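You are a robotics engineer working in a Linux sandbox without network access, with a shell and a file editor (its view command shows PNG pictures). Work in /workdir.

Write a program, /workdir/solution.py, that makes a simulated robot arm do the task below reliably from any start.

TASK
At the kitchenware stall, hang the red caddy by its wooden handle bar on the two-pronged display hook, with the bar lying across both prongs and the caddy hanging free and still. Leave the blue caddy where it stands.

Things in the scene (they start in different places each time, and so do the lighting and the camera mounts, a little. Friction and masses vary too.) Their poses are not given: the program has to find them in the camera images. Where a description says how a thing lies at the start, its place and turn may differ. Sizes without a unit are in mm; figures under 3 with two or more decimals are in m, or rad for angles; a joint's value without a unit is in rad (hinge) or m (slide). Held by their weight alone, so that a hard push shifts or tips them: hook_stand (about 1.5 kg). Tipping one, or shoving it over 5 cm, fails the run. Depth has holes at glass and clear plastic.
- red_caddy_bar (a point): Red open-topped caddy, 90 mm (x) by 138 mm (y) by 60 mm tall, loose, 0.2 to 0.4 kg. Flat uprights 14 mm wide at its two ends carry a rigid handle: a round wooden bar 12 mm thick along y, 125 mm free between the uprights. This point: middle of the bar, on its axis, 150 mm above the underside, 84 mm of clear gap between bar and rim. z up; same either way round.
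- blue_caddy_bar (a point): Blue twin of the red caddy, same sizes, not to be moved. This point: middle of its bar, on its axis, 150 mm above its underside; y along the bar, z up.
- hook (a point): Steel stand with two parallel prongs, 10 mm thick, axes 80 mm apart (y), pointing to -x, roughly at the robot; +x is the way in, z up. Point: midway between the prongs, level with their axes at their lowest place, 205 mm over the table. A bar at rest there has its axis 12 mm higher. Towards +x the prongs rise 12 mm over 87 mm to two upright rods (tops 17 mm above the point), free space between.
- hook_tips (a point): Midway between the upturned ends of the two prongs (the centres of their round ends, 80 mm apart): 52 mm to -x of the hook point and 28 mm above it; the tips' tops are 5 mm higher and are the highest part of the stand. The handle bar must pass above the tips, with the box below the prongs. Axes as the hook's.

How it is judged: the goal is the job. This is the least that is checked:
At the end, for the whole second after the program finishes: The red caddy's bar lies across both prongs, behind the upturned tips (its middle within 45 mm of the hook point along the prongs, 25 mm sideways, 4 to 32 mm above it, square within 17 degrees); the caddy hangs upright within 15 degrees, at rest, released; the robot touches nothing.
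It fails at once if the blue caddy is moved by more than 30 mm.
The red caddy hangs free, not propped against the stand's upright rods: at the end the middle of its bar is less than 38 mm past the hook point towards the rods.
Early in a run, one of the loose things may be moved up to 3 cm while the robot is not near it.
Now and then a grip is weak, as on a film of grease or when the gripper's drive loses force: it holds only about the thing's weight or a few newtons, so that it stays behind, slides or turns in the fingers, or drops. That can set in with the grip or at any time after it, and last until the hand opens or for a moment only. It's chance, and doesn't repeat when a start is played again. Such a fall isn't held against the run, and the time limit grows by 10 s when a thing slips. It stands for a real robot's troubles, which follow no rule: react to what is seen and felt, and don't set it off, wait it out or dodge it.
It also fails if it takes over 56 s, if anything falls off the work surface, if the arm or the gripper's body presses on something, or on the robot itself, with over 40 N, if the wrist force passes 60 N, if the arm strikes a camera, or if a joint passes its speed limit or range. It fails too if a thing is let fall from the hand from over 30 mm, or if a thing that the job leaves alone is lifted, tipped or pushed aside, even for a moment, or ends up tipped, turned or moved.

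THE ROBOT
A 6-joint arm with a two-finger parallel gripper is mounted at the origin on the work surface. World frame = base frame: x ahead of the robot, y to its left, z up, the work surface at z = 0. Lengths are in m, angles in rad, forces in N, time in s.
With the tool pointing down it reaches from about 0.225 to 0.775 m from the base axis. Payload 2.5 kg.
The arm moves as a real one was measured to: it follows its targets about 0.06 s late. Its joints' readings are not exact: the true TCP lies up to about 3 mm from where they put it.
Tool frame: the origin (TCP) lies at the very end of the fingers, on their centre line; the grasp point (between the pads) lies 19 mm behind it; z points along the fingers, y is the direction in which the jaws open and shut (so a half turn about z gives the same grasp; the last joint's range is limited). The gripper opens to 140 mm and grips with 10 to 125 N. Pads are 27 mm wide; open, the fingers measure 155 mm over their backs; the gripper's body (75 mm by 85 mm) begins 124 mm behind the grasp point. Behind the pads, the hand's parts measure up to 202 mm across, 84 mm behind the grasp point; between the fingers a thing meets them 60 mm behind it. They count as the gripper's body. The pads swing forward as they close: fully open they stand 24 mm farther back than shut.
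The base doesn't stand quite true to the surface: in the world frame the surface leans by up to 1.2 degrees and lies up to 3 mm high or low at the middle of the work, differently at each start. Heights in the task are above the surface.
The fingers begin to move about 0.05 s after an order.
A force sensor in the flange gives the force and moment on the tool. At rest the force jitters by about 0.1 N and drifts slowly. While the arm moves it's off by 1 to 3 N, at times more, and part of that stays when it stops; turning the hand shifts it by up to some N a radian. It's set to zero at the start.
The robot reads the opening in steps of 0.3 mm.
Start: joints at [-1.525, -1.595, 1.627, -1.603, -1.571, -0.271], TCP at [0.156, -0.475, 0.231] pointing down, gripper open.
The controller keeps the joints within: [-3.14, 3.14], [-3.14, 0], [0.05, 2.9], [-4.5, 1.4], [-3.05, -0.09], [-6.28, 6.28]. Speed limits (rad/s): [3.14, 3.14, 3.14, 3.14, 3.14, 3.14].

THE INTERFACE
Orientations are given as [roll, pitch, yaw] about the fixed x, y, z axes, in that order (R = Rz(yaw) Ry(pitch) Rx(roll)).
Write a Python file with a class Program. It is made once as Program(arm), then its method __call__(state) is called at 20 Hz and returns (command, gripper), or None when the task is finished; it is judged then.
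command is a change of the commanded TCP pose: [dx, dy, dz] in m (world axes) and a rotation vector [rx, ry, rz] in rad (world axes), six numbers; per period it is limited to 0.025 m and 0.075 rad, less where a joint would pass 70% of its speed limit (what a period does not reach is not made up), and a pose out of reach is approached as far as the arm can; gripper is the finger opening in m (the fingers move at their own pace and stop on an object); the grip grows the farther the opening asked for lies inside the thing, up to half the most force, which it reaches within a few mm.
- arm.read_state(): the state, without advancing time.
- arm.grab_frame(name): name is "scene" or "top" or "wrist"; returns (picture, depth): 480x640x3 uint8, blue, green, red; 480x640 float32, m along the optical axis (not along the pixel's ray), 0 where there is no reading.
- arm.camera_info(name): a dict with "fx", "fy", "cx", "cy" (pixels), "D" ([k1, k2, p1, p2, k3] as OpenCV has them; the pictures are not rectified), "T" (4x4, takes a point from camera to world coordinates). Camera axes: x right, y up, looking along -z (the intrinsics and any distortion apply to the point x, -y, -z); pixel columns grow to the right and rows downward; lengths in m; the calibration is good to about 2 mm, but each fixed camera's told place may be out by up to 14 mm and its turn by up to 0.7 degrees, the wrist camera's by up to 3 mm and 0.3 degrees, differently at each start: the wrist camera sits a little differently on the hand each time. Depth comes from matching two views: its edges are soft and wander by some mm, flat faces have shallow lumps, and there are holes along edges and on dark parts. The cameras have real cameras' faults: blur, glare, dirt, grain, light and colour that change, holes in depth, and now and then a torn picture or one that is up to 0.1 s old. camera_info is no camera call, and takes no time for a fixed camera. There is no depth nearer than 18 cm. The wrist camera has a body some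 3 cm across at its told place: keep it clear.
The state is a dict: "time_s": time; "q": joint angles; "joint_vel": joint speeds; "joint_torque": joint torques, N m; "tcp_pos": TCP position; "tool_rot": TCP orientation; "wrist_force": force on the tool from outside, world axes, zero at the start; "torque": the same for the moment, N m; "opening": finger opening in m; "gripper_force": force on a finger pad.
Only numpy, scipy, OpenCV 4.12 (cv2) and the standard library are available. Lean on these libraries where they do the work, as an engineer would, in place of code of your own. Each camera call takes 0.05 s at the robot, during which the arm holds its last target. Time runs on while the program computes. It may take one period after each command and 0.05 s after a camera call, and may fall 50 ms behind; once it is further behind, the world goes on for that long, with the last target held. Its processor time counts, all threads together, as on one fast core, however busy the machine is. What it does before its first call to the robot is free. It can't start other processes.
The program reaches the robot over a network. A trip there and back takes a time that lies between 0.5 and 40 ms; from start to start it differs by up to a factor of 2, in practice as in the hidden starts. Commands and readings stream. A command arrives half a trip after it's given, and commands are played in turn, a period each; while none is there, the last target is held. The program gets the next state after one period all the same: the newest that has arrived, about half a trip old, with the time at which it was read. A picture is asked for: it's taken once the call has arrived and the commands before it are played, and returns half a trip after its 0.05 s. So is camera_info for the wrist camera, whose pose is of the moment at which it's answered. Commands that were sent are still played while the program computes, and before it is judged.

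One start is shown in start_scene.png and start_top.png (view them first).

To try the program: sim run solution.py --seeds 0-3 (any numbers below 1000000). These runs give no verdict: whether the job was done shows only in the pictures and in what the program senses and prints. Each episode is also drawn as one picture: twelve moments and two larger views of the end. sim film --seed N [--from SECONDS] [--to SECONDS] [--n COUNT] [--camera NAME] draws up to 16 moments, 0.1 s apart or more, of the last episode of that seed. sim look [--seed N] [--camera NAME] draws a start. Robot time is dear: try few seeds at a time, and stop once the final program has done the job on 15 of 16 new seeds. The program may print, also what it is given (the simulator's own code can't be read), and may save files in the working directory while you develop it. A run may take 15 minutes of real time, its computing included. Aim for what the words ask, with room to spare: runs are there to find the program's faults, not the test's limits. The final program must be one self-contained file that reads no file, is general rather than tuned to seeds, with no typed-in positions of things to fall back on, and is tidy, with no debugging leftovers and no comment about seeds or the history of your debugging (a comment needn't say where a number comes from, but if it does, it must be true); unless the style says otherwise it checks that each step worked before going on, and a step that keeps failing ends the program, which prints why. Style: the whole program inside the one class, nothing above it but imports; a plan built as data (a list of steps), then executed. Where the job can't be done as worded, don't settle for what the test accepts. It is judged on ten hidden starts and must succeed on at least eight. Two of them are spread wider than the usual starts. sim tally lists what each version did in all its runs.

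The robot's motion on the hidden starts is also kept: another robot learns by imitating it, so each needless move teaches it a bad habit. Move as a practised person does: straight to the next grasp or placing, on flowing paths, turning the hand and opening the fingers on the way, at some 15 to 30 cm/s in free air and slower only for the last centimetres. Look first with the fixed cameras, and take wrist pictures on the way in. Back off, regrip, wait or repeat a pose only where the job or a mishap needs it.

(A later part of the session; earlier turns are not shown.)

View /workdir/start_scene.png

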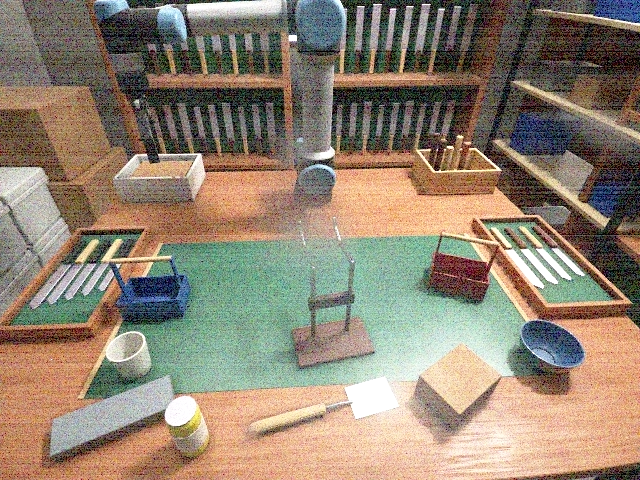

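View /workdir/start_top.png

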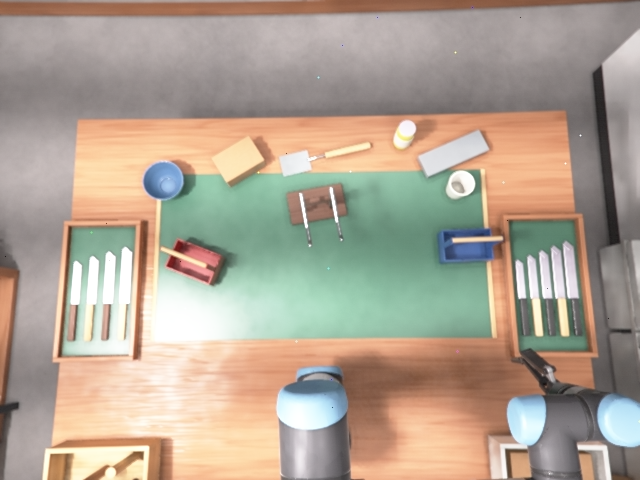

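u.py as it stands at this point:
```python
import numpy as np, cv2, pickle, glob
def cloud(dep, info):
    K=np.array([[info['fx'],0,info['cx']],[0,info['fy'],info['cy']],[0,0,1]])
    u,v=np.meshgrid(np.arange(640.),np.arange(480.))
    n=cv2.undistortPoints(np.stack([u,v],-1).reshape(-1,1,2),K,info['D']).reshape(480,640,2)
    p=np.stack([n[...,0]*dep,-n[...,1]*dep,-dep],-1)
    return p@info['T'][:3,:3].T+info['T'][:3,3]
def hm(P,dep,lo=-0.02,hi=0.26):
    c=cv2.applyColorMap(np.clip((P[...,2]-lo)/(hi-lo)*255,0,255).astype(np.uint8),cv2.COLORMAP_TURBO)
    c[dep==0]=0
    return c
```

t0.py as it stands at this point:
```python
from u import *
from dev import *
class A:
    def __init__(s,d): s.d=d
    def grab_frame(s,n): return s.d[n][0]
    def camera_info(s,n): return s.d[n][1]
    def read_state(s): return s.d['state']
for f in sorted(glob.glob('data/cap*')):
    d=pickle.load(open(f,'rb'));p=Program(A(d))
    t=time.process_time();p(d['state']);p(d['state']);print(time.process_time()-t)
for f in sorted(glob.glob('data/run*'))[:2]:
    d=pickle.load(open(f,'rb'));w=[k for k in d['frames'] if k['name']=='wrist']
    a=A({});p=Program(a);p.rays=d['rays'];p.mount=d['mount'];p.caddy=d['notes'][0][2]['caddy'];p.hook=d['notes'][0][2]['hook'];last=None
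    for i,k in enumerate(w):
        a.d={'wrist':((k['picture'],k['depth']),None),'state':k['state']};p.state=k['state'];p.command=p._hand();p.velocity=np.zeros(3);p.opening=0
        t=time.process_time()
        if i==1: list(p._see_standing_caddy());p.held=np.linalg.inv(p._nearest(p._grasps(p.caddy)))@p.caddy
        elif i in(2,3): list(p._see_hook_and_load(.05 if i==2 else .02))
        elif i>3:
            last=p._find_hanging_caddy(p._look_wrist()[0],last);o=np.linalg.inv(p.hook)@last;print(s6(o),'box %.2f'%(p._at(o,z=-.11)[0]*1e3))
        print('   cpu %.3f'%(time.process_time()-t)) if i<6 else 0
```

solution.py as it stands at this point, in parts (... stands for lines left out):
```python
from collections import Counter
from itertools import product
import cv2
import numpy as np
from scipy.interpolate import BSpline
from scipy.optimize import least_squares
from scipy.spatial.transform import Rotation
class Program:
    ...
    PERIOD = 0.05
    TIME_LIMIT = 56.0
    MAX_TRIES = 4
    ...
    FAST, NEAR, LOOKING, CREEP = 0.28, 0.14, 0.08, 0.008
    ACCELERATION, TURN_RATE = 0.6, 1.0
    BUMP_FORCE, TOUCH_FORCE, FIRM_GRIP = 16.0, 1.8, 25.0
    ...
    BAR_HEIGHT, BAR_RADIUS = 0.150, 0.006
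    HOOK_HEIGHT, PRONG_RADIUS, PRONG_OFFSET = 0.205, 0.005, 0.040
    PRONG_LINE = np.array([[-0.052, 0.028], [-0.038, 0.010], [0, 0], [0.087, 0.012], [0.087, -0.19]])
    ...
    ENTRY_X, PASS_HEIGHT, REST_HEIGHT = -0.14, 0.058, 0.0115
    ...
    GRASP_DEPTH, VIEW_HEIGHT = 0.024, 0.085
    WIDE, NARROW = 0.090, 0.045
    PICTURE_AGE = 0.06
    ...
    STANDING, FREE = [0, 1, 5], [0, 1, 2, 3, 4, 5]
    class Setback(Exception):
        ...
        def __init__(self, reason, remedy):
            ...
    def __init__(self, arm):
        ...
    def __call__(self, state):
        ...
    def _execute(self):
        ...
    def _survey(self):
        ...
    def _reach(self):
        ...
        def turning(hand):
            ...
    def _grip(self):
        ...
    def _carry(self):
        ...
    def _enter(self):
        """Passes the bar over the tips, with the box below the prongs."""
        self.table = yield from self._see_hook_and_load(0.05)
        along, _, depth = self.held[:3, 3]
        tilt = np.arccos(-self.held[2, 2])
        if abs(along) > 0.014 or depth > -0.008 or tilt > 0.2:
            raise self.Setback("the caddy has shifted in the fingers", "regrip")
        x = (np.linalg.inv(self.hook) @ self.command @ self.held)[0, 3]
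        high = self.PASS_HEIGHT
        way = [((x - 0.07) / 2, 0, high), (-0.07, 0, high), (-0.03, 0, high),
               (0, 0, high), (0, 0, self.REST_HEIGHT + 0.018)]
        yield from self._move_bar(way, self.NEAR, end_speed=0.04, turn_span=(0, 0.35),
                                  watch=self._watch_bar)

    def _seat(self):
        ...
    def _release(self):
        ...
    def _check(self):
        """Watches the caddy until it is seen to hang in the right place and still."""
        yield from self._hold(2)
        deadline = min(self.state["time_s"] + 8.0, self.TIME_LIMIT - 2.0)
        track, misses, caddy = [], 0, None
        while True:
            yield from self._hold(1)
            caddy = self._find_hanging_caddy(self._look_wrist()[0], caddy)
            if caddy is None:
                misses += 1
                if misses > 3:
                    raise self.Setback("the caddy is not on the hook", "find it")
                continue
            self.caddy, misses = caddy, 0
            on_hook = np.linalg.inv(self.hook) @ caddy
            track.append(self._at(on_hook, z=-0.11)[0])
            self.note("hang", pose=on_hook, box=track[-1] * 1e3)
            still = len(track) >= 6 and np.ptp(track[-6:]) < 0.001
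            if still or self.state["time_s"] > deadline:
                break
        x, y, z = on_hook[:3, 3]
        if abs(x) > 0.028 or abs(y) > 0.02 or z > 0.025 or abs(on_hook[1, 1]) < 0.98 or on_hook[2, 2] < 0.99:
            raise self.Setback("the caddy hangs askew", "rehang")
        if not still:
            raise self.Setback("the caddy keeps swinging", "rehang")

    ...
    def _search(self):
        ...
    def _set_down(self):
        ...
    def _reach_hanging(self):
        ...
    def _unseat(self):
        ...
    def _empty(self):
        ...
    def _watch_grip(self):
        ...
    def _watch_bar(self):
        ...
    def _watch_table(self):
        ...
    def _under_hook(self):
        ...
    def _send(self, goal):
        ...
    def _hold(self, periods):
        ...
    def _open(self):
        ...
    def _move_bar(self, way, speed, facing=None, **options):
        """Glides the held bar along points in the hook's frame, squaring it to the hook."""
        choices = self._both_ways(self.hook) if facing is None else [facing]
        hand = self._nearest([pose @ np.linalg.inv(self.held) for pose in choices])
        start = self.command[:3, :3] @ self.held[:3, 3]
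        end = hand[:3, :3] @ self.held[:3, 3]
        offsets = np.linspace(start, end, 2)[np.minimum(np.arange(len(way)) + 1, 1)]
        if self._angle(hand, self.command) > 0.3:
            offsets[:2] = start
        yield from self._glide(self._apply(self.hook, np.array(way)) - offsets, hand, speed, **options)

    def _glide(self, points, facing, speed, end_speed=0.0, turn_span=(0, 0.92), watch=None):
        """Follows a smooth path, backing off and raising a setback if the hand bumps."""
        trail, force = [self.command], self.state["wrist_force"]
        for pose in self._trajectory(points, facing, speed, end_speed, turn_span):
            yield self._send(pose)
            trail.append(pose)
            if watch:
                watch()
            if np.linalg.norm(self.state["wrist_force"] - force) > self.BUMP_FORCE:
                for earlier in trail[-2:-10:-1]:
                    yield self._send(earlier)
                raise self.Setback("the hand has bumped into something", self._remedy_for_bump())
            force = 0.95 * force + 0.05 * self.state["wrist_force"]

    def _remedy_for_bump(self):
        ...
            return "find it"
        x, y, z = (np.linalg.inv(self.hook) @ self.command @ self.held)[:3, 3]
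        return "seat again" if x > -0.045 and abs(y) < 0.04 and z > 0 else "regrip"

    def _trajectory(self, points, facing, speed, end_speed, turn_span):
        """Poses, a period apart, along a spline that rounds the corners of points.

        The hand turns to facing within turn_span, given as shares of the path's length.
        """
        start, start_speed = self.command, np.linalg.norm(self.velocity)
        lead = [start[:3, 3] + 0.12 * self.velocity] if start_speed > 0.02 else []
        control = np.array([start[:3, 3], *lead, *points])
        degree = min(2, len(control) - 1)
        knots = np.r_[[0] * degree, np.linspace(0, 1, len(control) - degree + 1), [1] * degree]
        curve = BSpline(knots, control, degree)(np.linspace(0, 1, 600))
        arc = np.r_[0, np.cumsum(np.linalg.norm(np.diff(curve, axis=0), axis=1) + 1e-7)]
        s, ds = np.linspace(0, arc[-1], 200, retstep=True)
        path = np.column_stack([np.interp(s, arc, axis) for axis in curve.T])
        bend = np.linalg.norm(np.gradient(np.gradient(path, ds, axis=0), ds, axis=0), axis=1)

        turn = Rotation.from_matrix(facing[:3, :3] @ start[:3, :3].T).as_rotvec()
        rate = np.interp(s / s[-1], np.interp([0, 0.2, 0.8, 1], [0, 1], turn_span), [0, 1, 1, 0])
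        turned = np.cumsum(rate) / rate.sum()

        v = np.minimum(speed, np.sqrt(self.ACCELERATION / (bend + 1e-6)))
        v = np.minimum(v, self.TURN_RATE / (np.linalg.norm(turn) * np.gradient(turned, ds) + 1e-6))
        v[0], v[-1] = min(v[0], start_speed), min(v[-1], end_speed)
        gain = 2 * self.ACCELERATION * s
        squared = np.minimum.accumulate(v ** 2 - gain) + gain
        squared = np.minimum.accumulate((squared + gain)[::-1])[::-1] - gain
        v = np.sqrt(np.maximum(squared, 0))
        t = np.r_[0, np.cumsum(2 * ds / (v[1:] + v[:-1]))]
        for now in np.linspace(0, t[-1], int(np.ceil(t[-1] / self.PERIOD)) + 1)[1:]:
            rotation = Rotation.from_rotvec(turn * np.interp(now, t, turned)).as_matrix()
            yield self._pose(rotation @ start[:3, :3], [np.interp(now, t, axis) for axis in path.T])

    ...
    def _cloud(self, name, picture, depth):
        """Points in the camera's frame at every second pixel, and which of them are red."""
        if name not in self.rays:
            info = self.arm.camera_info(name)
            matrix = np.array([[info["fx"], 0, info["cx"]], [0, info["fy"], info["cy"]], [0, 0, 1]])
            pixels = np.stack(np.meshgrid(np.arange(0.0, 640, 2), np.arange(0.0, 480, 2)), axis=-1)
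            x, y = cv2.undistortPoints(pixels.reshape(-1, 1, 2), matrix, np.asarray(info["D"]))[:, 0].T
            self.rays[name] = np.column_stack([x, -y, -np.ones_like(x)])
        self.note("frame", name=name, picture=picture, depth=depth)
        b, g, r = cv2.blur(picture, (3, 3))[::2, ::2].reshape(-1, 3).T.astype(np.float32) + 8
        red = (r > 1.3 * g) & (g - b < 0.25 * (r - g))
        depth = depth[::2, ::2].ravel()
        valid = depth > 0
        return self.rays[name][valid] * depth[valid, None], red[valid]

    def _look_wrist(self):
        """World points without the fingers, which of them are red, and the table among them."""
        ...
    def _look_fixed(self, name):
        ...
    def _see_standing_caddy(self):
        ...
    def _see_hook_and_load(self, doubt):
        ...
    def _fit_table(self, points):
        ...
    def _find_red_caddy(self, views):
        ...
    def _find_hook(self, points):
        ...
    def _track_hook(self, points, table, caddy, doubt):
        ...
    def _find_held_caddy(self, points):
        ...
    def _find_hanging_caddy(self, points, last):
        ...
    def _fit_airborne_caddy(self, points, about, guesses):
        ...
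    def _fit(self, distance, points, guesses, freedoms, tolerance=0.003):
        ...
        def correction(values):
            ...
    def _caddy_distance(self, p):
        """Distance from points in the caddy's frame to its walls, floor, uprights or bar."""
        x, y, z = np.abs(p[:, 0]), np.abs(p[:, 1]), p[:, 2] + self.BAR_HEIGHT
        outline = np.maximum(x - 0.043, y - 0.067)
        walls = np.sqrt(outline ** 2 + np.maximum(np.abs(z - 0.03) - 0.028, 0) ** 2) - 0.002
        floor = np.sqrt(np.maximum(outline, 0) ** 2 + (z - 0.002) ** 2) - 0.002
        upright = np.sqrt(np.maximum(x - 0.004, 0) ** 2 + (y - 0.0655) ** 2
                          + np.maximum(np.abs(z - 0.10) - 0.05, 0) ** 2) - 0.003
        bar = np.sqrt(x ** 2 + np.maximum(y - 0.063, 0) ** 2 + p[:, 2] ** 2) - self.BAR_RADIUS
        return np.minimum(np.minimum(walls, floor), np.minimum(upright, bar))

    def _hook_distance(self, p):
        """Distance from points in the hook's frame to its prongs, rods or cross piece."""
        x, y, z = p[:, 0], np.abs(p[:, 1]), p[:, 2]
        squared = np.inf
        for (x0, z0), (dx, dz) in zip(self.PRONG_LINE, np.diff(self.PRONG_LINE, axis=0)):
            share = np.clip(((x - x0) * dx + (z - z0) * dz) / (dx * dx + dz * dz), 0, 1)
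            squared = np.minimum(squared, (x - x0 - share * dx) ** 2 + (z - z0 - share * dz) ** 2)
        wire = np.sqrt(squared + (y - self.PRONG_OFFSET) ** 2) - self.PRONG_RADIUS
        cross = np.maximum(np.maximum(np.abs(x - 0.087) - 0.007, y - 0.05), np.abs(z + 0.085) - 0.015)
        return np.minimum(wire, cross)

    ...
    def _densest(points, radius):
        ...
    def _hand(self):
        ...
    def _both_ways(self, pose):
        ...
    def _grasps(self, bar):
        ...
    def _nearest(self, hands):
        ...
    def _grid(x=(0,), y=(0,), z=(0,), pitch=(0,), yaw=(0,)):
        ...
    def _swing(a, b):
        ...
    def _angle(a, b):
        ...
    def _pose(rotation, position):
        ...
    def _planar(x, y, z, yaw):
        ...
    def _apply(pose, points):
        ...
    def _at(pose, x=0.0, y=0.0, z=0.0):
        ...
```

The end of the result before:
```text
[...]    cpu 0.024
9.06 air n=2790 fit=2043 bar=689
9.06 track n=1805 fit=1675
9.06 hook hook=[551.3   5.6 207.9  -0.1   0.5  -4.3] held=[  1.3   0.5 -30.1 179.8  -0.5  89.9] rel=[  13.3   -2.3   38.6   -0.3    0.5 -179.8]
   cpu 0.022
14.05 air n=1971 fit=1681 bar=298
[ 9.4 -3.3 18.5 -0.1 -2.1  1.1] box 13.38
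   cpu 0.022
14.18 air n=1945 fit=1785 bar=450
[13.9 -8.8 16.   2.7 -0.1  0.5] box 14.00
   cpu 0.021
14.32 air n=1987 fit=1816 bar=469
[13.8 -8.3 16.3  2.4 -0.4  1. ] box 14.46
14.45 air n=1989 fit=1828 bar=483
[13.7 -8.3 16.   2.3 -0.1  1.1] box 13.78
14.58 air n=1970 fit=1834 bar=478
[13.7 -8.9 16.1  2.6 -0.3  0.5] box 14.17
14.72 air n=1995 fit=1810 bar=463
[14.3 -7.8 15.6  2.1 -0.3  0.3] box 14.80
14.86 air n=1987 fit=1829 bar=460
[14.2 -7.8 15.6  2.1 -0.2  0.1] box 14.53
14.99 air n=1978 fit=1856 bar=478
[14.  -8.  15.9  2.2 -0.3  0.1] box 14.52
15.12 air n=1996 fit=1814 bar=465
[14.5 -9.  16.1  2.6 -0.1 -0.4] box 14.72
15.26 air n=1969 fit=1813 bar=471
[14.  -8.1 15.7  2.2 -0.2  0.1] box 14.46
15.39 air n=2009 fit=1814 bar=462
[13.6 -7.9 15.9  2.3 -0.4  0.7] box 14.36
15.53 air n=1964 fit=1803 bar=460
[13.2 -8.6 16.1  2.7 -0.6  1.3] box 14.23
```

```bash
cd /workdir; cat > c.py <<'E'
from u import *
from dev import *
np.set_printoptions(precision=2,suppress=True,linewidth=170)
inv=np.linalg.inv
ims=[]
for f in sorted(glob.glob('data/run*'))[:2]:
    d=pickle.load(open(f,'rb'));w=[k for k in d['frames'] if k['name']=='wrist'][4:]
    def redness(im):
        b,g,r=cv2.GaussianBlur(im,(0,0),1.2).astype(np.float32).transpose(2,0,1)+8
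        return np.clip(((r-g)-2*np.abs(g-b))/(r+g),0,.2)*5
    R=[redness(k['picture'])[150:290,220:370].copy() for k in w]
    out=[]
    for r in R:
        W=np.eye(2,3,dtype=np.float32)
        out.append(cv2.findTransformECC(R[0],r,W,cv2.MOTION_TRANSLATION,(3,20,1e-4))[1][:,2])
    print(np.array(out).T)
    print(np.array([(r.sum(0)@np.arange(150))/r.sum() for r in R]))
    ims.append(np.hstack(R[:8]))
cv2.imwrite('m.png',np.vstack(ims)*255)
E
python3 c.py
```

View /workdir/m.png

```text
[[ 0.   -0.63 -0.8  -1.29 -1.29 -1.01 -0.78 -0.75 -1.06 -1.16 -1.11 -1.02]
 [ 0.    0.16  0.18  0.16  0.19  0.21  0.18  0.19  0.2   0.18  0.18  0.15]]
[75.91 75.64 75.05 73.81 73.7  74.38 75.26 74.75 74.19 73.8  74.16 74.13]
[[-0.   -0.36 -0.37 -0.38 -0.36 -0.36 -0.37 -0.32 -0.45 -0.34 -0.38 -0.37]
 [-0.    0.15 -0.01  0.1  -0.    0.13  0.15  0.1   0.13  0.11 -0.02  0.04]]
[75.55 75.38 75.44 75.02 75.07 75.15 75.29 74.87 74.58 75.16 74.97 74.79]
[ WARN:0@0.391] global loadsave.cpp:1063 imwrite_ Unsupported depth image for selected encoder is fallbacked to CV_8U.
```

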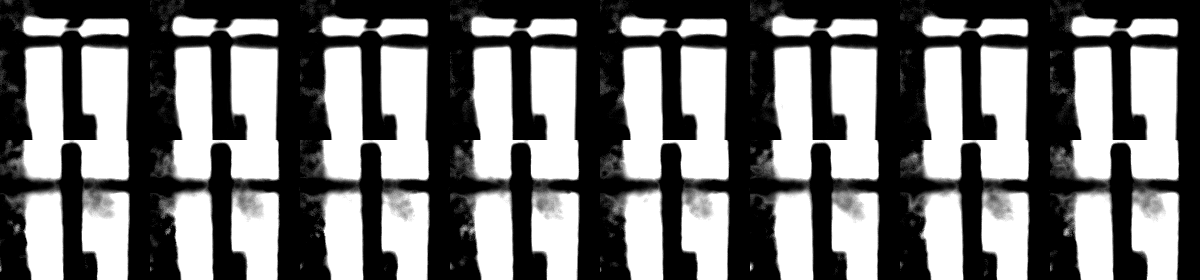

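```bash
cd /workdir; python3 - <<'E'
s=open('solution.py').read()
s=s.replace('''        depth = depth[::2, ::2].ravel()
        valid = depth > 0
''','''        valid = depth > 0
        if name == "wrist":  # Drop the soft edges, whose points float between near and far.
            valid &= cv2.dilate(depth, None) - cv2.erode(np.where(valid, depth, np.float32(9)), None) < 0.012
        depth, valid = depth[::2, ::2].ravel(), valid[::2, ::2].ravel()
''')
s=s.replace("len(track) >= 6 and np.ptp(track[-6:]) < 0.001","len(track) >= 5 and np.ptp(track[-5:]) < 0.0013")
open('solution.py','w').write(s)
E
cat solution.py devtail.py > dev.py; OMP_NUM_THREADS=1 python3 t0.py | tail -n +41 | grep -v "^1.*air"
```

```text
   cpu 0.000
2.36 standing pose=[ 464.4 -315.7  145.1   -0.4   -0.   135.1] n=945 fit=943 bar=586
   cpu 0.014
6.09 air n=1784 fit=1627 bar=413
6.09 track n=2272 fit=2247
6.09 hook hook=[603.4  59.9 210.8   0.5  -0.4 -16.1] held=[-16.3  -0.1 -27.1 179.8  -0.7  90.2] rel=[-126.3    4.4   64.3   -0.3    0.3  179. ]
   cpu 0.031
7.33 air n=1461 fit=1390 bar=412
7.33 track n=1680 fit=1670
7.33 hook hook=[599.1  59.2 207.4   0.5  -0.3 -16.2] held=[-16.1   0.5 -27.  180.   -1.   89.7] rel=[   3.5   17.9   35.8   -0.     1.  -179.7]
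   cpu 0.022
[ 3.9 14.8 13.6  0.5  0.1  0.1] box 3.67
   cpu 0.027
[ 4.7 15.6 13.3 -0.2  0.2 -0.4] box 4.30
   cpu 0.015
[ 4.5 15.8 13.3 -0.3  0.   0.2] box 4.44
[ 4.6 16.7 13.2 -0.3 -0.3  0.1] box 5.23
[ 4.  18.9 13.3 -0.1 -0.8  0.4] box 5.50
[ 4.4 18.8 13.2 -0.2 -0.1  0.5] box 4.58
[ 4.7 19.1 13.2 -0.3  0.1 -0.1] box 4.48
[ 4.4 18.9 13.2 -0.3 -0.   0.4] box 4.41
[ 4.2 19.  13.3 -0.  -0.4  0.7] box 4.94
[ 4.4 19.2 13.3 -0.2 -0.4  0.1] box 5.15
[ 4.4 18.6 13.2 -0.2 -0.4  0.4] box 5.13
[ 4.4 19.  13.4 -0.2 -0.3  0.2] box 4.93
   cpu 0.000
4.24 standing pose=[484.  365.6 147.5   0.4  -0.2 119. ] n=1021 fit=1008 bar=596
   cpu 0.016
7.78 air n=2222 fit=2117 bar=662
7.78 track n=2363 fit=2328
7.78 hook hook=[564.7   3.4 210.6  -0.1   0.4  -4.1] held=[   1.4    0.4  -29.9 -179.8   -0.3   89.9] rel=[-131.5    1.8   65.3    0.2   -0.   178.8]
   cpu 0.026
9.06 air n=2312 fit=1817 bar=662
9.06 track n=1579 fit=1573
9.06 hook hook=[551.3   5.5 207.9  -0.1   0.5  -4.2] held=[  1.    0.5 -30.  180.   -0.5  89.9] rel=[  13.3   -1.9   38.4   -0.1    0.5 -179.8]
   cpu 0.021
[ 9.9 -4.3 18.4  0.1 -2.1  0.4] box 13.85
   cpu 0.026
[14.1 -8.9 15.8  2.6 -0.1  0.2] box 14.18
   cpu 0.019
[14.1 -8.2 15.6  2.1 -0.3  0.1] box 14.61
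[14.  -9.4 15.8  2.3 -0.2  0.4] box 14.33
[14.2 -8.6 15.9  2.3 -0.1 -0.2] box 14.37
[14.2 -8.1 15.8  2.3 -0.1  0.2] box 14.35
[14.2 -8.3 15.7  2.3 -0.3 -0.1] box 14.77
[14.  -8.6 16.1  2.5 -0.3  0.2] box 14.57
[14.  -8.6 15.9  2.5 -0.2  0. ] box 14.33
[14.  -8.4 15.7  2.1 -0.1  0.2] box 14.20
[14.1 -3.8 14.2 -0.  -0.4 -0.1] box 14.77
[13.8 -3.8 14.3 -0.  -0.5  0.4] box 14.84
```

```bash
cd /workdir; python3 - <<'E'
s=open('solution.py').read()
a=s.index('        """Distance from points in the caddy');b=s.index('    def _hook_distance')
s=s[:a]+'''        """Distance from points in the caddy's frame to the faces that show from above."""
        x, y, z = np.abs(p[:, 0]), np.abs(p[:, 1]), p[:, 2] + self.BAR_HEIGHT
        outside = np.maximum(x - 0.041, y - 0.065)
        walls = outside ** 2 + np.maximum(np.abs(z - 0.032) - 0.028, 0) ** 2
        rim = np.maximum(np.abs(outside - 0.002) - 0.002, 0) ** 2 + (z - 0.060) ** 2
        floor = np.maximum(outside, 0) ** 2 + (z - 0.004) ** 2
        uprights = (np.maximum(x - 0.007, 0) ** 2 + np.maximum(np.abs(y - 0.0655) - 0.003, 0) ** 2
                    + np.maximum(np.abs(z - 0.108) - 0.048, 0) ** 2)
        bar = (np.sqrt(x ** 2 + p[:, 2] ** 2) - self.BAR_RADIUS) ** 2 + np.maximum(y - 0.063, 0) ** 2
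        return np.sqrt(np.minimum.reduce([walls, rim, floor, uprights, bar]))

'''+s[b:]
open('solution.py','w').write(s)
E
cat solution.py devtail.py > dev.py; OMP_NUM_THREADS=1 python3 t0.py | tail -n +41 | grep -v "^1.*air\|track"; echo NOFILTER; sed -i 's/None) < 0.012/None) < 10/' dev.py;  OMP_NUM_THREADS=1 python3 t0.py | tail -n +41 | grep -v "^1.*air\|track"
```

```text
   cpu 0.000
2.36 standing pose=[ 464.5 -315.7  145.1   -0.4   -0.   134.8] n=945 fit=930 bar=586
   cpu 0.015
6.09 air n=1784 fit=1645 bar=414
6.09 hook hook=[603.4  59.9 210.8   0.5  -0.4 -16.1] held=[ -13.4    0.4  -26.1 -179.5    0.9   90. ] rel=[-126.9    1.5   63.2    0.4   -1.2  179.1]
   cpu 0.025
7.33 air n=1461 fit=1407 bar=412
7.33 hook hook=[599.1  59.2 207.4   0.5  -0.3 -16.1] held=[ -13.2    0.7  -26.1 -179.5    0.7   89.6] rel=[   3.3   15.    34.9    0.5   -0.7 -179.7]
   cpu 0.021
[ 4.  16.  13.2 -0.3  0.2 -0.1] box 3.59
   cpu 0.019
[ 4.4 15.8 13.2 -0.3  0.2  0. ] box 3.94
   cpu 0.015
[ 4.5 16.1 13.2 -0.4  0.2  0.3] box 4.18
[ 4.6 16.3 13.1 -0.3 -0.3  0.1] box 5.10
[ 4.5 15.7 13.2 -0.2 -0.5 -0.2] box 5.47
[ 4.5 15.7 13.1 -0.3  0.1  0.4] box 4.38
[ 4.7 15.8 13.2 -0.3  0.2 -0.1] box 4.26
[ 4.4 15.9 13.1 -0.3  0.1  0.3] box 4.24
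[ 4.2 15.8 13.2 -0.1 -0.2  0.7] box 4.59
[ 4.5 16.1 13.2 -0.3 -0.3 -0.1] box 5.08
[ 4.5 15.8 13.  -0.3 -0.1  0.3] box 4.78
[ 4.5 16.4 13.2 -0.4 -0.1  0.1] box 4.69
   cpu 0.000
4.24 standing pose=[487.1 367.4 147.5   0.4  -0.2 118.6] n=1021 fit=982 bar=601
   cpu 0.015
7.78 air n=2222 fit=2092 bar=661
7.78 hook hook=[564.7   3.4 210.6  -0.1   0.4  -4.1] held=[   3.6    0.4  -29.9 -179.8   -0.2   90. ] rel=[-131.5   -0.4   65.3    0.2   -0.1  178.8]
   cpu 0.023
9.06 air n=2312 fit=1801 bar=662
9.06 hook hook=[551.3   5.5 207.9  -0.1   0.5  -4.2] held=[   3.6    0.4  -29.8 -179.9   -0.5   90. ] rel=[  13.3   -4.4   38.3    0.1    0.5 -179.9]
   cpu 0.021
[13.7 -3.9 14.1 -0.1 -0.3  0.3] box 14.31
   cpu 0.019
[13.9 -4.2 13.9  0.1 -0.2  0.2] box 14.31
   cpu 0.015
[14.  -4.1 14.2 -0.1 -0.4  0.1] box 14.66
[13.8 -3.9 14.1 -0.1 -0.3  0.4] box 14.29
[13.9 -4.2 14.2 -0.1 -0.2  0. ] box 14.31
[14.1 -3.9 14.1 -0.1 -0.3  0.2] box 14.56
[14.  -4.3 14.2  0.  -0.4 -0. ] box 14.70
[13.9 -3.9 14.2 -0.  -0.3  0.2] box 14.60
[13.9 -4.1 14.2  0.  -0.3  0.1] box 14.43
[13.9 -4.1 14.2 -0.1 -0.3  0.2] box 14.44
[14.2 -3.9 14.1 -0.2 -0.3 -0.5] box 14.78
[13.7 -3.9 14.2 -0.  -0.4  0.5] box 14.47
NOFILTER
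   cpu 0.000
2.36 standing pose=[ 464.2 -316.   145.1   -0.4   -0.   135. ] n=1342 fit=1209 bar=635
   cpu 0.016
6.09 air n=2219 fit=1910 bar=430
6.09 hook hook=[603.4  60.  210.8   0.5  -0.4 -16.2] held=[ -13.2    0.6  -26.  -179.4    0.8   90. ] rel=[-127.     1.    63.2    0.4   -1.2  179.3]
   cpu 0.026
7.33 air n=1934 fit=1647 bar=424
7.33 hook hook=[599.   59.2 207.4   0.5  -0.3 -16.1] held=[ -13.     0.5  -26.1 -179.4    0.7   89.7] rel=[   3.4   14.8   34.9    0.6   -0.7 -179.8]
   cpu 0.022
[ 3.9 15.9 13.2 -0.5  0.3 -0.1] box 3.42
   cpu 0.020
[ 4.7 15.7 13.2 -0.4  0.5  0. ] box 3.70
   cpu 0.013
[ 4.5 16.  13.2 -0.5  0.3  0.3] box 3.99
[ 4.7 15.7 13.2 -0.3 -0.3 -0.2] box 5.25
[ 4.5 15.5 13.2 -0.3 -0.3 -0.2] box 5.16
[ 4.8 15.8 13.1 -0.3  0.1 -0. ] box 4.51
[ 4.7 15.6 13.2 -0.4  0.3 -0.3] box 4.16
[ 4.6 15.5 13.2 -0.3  0.2  0. ] box 4.22
[ 4.4 15.5 13.3 -0.2 -0.   0.3] box 4.41
[ 4.7 16.  13.2 -0.4 -0.2  0. ] box 5.04
[ 4.4 15.6 13.2 -0.4 -0.1  0.5] box 4.61
[ 4.5 15.9 13.2 -0.5 -0.1  0.2] box 4.63
   cpu 0.000
4.24 standing pose=[487.1 367.2 147.5   0.4  -0.2 118.5] n=1416 fit=1272 bar=647
   cpu 0.015
7.78 air n=2567 fit=2298 bar=688
7.78 hook hook=[564.6   3.6 210.7  -0.1   0.4  -4.2] held=[   3.8    0.3  -30.  -179.9   -0.2   90.1] rel=[-131.4   -0.9   65.3    0.1   -0.1  178.7]
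   cpu 0.024
9.06 air n=2790 fit=1996 bar=689
9.06 hook hook=[551.3   5.6 207.9  -0.1   0.5  -4.2] held=[  4.3   0.6 -29.9 179.9  -0.6  89.9] rel=[  13.3   -5.3   38.4   -0.1    0.5 -179.8]
   cpu 0.021
[13.8 -4.1 14.1 -0.1 -0.3  0.4] box 14.41
   cpu 0.020
[14.1 -4.5 13.9  0.2 -0.1  0.3] box 14.32
   cpu 0.014
[14.  -3.8 14.2 -0.3 -0.2  0.5] box 14.30
[14.  -4.3 14.2 -0.  -0.   0.3] box 14.08
[13.9 -4.7 14.3  0.  -0.2  0.2] box 14.29
[14.1 -3.9 14.1 -0.2 -0.2  0.3] box 14.55
[14.  -4.2 14.2 -0.  -0.2  0.2] box 14.42
[14.2 -4.1 14.2 -0.  -0.2  0.2] box 14.46
[14.  -4.3 14.2 -0.  -0.2 -0.1] box 14.42
[14.  -4.3 14.2 -0.1 -0.3  0.1] box 14.48
[14.2 -4.3 14.1 -0.1 -0.2 -0.2] box 14.59
[13.8 -4.1 14.3 -0.  -0.4  0.5] box 14.49
```

```bash
cd /workdir; python3 - <<'E'
s=open('solution.py').read()
def rep(a,b):
    global s
    assert s.count(a)==1,a
    s=s.replace(a,b)
a=s.index('        valid = depth > 0\n');b=s.index('        return self.rays[name][valid]')
s=s[:a]+'''        depth = depth[::2, ::2].ravel()
        valid = depth > 0
'''+s[b:]
a=s.index('        start = self.command[:3, :3] @ self.held');b=s.index('    def _glide')
s=s[:a]+'''        yield from self._glide(self._apply(self.hook, np.array(way)), hand, speed, **options)

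'''+s[b:]
rep('''        The hand turns to facing within turn_span, given as shares of the path's length.
''','''        The spline is for the bar if one is held, else for the TCP. The hand turns to
        facing within turn_span, given as shares of the path's length.
''')
rep('''        lead = [start[:3, 3] + 0.12 * self.velocity] if start_speed > 0.02 else []
        control = np.array([start[:3, 3], *lead, *points])
''','''        guided = np.zeros(3) if self.held is None else self.held[:3, 3]
        first = self._at(start, *guided)
        lead = [first + 0.12 * self.velocity] if start_speed > 0.02 else []
        control = np.array([first, *lead, *points])
''')
rep('''            rotation = Rotation.from_rotvec(turn * np.interp(now, t, turned)).as_matrix()
            yield self._pose(rotation @ start[:3, :3], [np.interp(now, t, axis) for axis in path.T])
''','''            rotation = Rotation.from_rotvec(turn * np.interp(now, t, turned)).as_matrix() @ start[:3, :3]
            yield self._pose(rotation, [np.interp(now, t, axis) for axis in path.T] - rotation @ guided)
''')
rep("abs(along) > 0.014","abs(along) > 0.016")
open('solution.py','w').write(s)
E
cat solution.py devtail.py > dev.py; sim run dev.py --seeds 0-3 | grep -v " air \| track \| red \|hookfit"
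```

```text
seed 0: ran (12.32 s, 0.05 s of it while the program computed)
  peaks (forces smoothed over 0.04 s; joint_speed as a share of its limit): {'wrist_N': 4.77, 'joint_speed': 0.47}
  printed:
    0.16 survey caddy=[ 460.2 -322.5  151.1   -0.6   -0.2  134.6] hook=[595.8  48.4 210.3   0.6  -0.1 -14.3]
    2.41 standing pose=[ 464.1 -316.4  147.6   -0.4    0.   135.1] n=1451 fit=1311 bar=634
    3.44 standing pose=[ 464.1 -315.5  149.8   -0.4    0.1  135. ] n=2558 fit=2368 bar=1019
    6.63 hook hook=[603.5  60.2 211.1   0.5  -0.4 -16.1] held=[   1.2    0.5  -26.1 -179.8    0.1   89.9] rel=[-149.8  -20.4   57.7    0.1   -0.6 -178. ]
    8.12 hook hook=[599.1  59.2 210.7   0.5  -0.3 -16.2] held=[   0.8    0.5  -25.8 -179.4    0.1   89.9] rel=[   3.5    2.5   32.8    0.4    0.  -180. ]
    9.27 touch z=0.0103 f=[-3.6 -4.  -3.9 -2.9 -3.4 -3.7 -3.5 -3.  -2.8 -2.9 -3.2 -3.2 -3.2 -2.1 -0.3]
    10.45 hang pose=[ 0.8 -0.6 10.2  0.   0.3  0.2] box=0.2112
    10.59 hang pose=[ 0.9 -0.1 10.4 -0.1  0.3  0.4] box=0.3517
    10.72 hang pose=[ 0.9 -0.5 10.4 -0.1  0.3  0.2] box=0.2794
    10.87 hang pose=[ 0.9 -0.4 10.3 -0.   0.3  0.2] box=0.2443
    11.0 hang pose=[ 0.9 -0.4 10.4  0.   0.3 -0. ] box=0.4244
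    /workdir/data/run_1799214017721203707.pkl
seed 1: ran (12.53 s, 0.06 s of it while the program computed)
  peaks (forces smoothed over 0.04 s; joint_speed as a share of its limit): {'wrist_N': 4.9, 'joint_speed': 0.45}
  printed:
    0.15 survey caddy=[ 600.8 -408.9  149.3    0.9    0.2   94.4] hook=[697.7  84.8 200.9   0.    0.9  15.3]
    2.66 standing pose=[ 591.5 -404.6  150.2    1.1    0.1   94.8] n=1864 fit=1239 bar=629
    3.68 standing pose=[ 592.7 -404.3  150.2    1.     0.1   95. ] n=3006 fit=2314 bar=968
    6.96 hook hook=[704.6  98.8 202.6  -0.1   0.7  16. ] held=[  1.8  -1.9 -23.  179.5  -0.7 -90.5] rel=[-154.3  -11.    55.5   -0.3    0.9   -0.4]
    8.43 hook hook=[698.3  93.2 203.1   0.    0.7  15.8] held=[  2.2  -2.2 -23.  179.6  -0.7 -90.3] rel=[ 7.5  3.4 31.9  0.1  0.2 -0. ]
    9.53 touch z=0.011 f=[-4.2 -4.1 -4.1 -3.5 -3.2 -3.1 -2.9 -3.3 -3.  -3.2 -3.2 -2.3 -1.1]
    10.72 hang pose=[ 0.9  0.2 10.7 -0.3  0.2  0.3] box=0.6067
    10.84 hang pose=[ 0.8 -0.4 10.7 -0.1  0.1  0.3] box=0.6441
    10.97 hang pose=[ 0.9  0.8 10.7 -0.1  0.1  0. ] box=0.591
    11.09 hang pose=[ 0.9  0.3 10.7 -0.2  0.   0.4] box=0.7879
    11.22 hang pose=[ 0.8 -0.2 10.6 -0.1  0.1  0.2] box=0.6041
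    /workdir/data/run_1799214018206438664.pkl
seed 2: ran (11.99 s, 0.12 s of it while the program computed)
  peaks (forces smoothed over 0.04 s; joint_speed as a share of its limit): {'wrist_N': 5.09, 'joint_speed': 0.35}
  printed:
    0.13 survey caddy=[ 518.5 -406.6  143.1   -0.5   -0.   161.6] hook=[ 505.6 -133.1  200.4    0.5   -0.   -13.6]
    2.32 standing pose=[ 524.8 -405.3  145.5   -0.6   -0.1  162.8] n=1572 fit=1345 bar=642
    3.29 standing pose=[ 524.9 -405.   144.7   -0.7   -0.1  163.3] n=2682 fit=2329 bar=967
    6.36 hook hook=[524.9 -99.1 204.2   0.6  -0.2 -13.7] held=[   0.8    0.2  -22.  -179.9   -0.3   90.1] rel=[-156.7  -39.3   53.6    0.2    0.1  179.6]
    7.92 hook hook=[ 526.9 -100.4  197.6    0.5   -0.1  -13.7] held=[   0.7    0.3  -22.  -179.7   -0.2   90. ] rel=[  -2.7    1.    39.1    0.1   -0.  -179.9]
    8.97 touch z=0.011 f=[-4.  -3.8 -3.4 -3.6 -4.  -3.5 -3.3 -4.1 -3.7 -3.6 -3.6 -2.9 -0.1]
    10.15 hang pose=[ 0.7 -0.6 11.   0.1  0.2  0.3] box=0.2623
    10.27 hang pose=[ 0.6 -0.3 10.9 -0.1  0.2  0.4] box=0.2261
    10.39 hang pose=[ 0.8 -0.5 11.  -0.1  0.3  0.1] box=0.1205
    10.51 hang pose=[ 0.7 -0.3 10.9  0.   0.3  0.3] box=0.0201
    10.62 hang pose=[ 0.7 -0.2 11.   0.   0.2 -0.1] box=0.4143
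    /workdir/data/run_1799214017094163768.pkl
seed 3: ran (12.32 s, 0.12 s of it while the program computed)
  peaks (forces smoothed over 0.04 s; joint_speed as a share of its limit): {'wrist_N': 5.21, 'joint_speed': 0.4}
  printed:
    0.17 survey caddy=[ 603.  -377.   149.5   -0.9   -0.9   53. ] hook=[637.1 -81.  206.3   0.2  -1.3   2.3]
    2.74 standing pose=[ 601.1 -383.2  150.    -0.7   -0.9   53.3] n=1428 fit=1277 bar=634
    3.78 standing pose=[ 601.7 -383.   149.9   -0.7   -0.9   53.1] n=2512 fit=2329 bar=965
    6.67 hook hook=[637.4 -84.5 207.3   0.   -1.5   3.1] held=[  1.8  -0.4 -22.  179.5  -0.  -89.7] rel=[-146.1    3.9   55.5   -0.3    0.3   -0.9]
    8.07 hook hook=[639.1 -85.3 207.7   0.   -1.4   3.3] held=[  1.7  -0.6 -21.9 179.6  -0.1 -89.7] rel=[-1.8  1.1 32.4  0.1  0.1 -0.2]
    9.17 touch z=0.0107 f=[-4.2 -5.  -4.8 -4.1 -4.3 -4.2 -4.4 -4.6 -4.2 -4.5 -4.3 -4.3 -3.6 -0.5]
    10.36 hang pose=[ 1.3 -0.8 10.6  0.2  0.2 -0.1] box=0.9889
    10.51 hang pose=[ 1.2 -0.5 10.6  0.1  0.1 -0. ] box=1.1469
    10.65 hang pose=[ 1.3 -0.5 10.5  0.1  0.2  0.1] box=0.9634
    10.79 hang pose=[ 1.1  0.  10.6 -0.1  0.1 -0.4] box=0.935
    10.93 hang pose=[ 1.3 -0.6 10.5  0.1  0.1 -0.1] box=1.0023
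    /workdir/data/run_1799214017169261422.pkl
seed 0 drawn, picture: /workdir/pics/film_14_0.png
seed 1 drawn, picture: /workdir/pics/film_14_1.png
seed 2 drawn, picture: /workdir/pics/film_14_2.png
seed 3 drawn, picture: /workdir/pics/film_14_3.png
4 run
```

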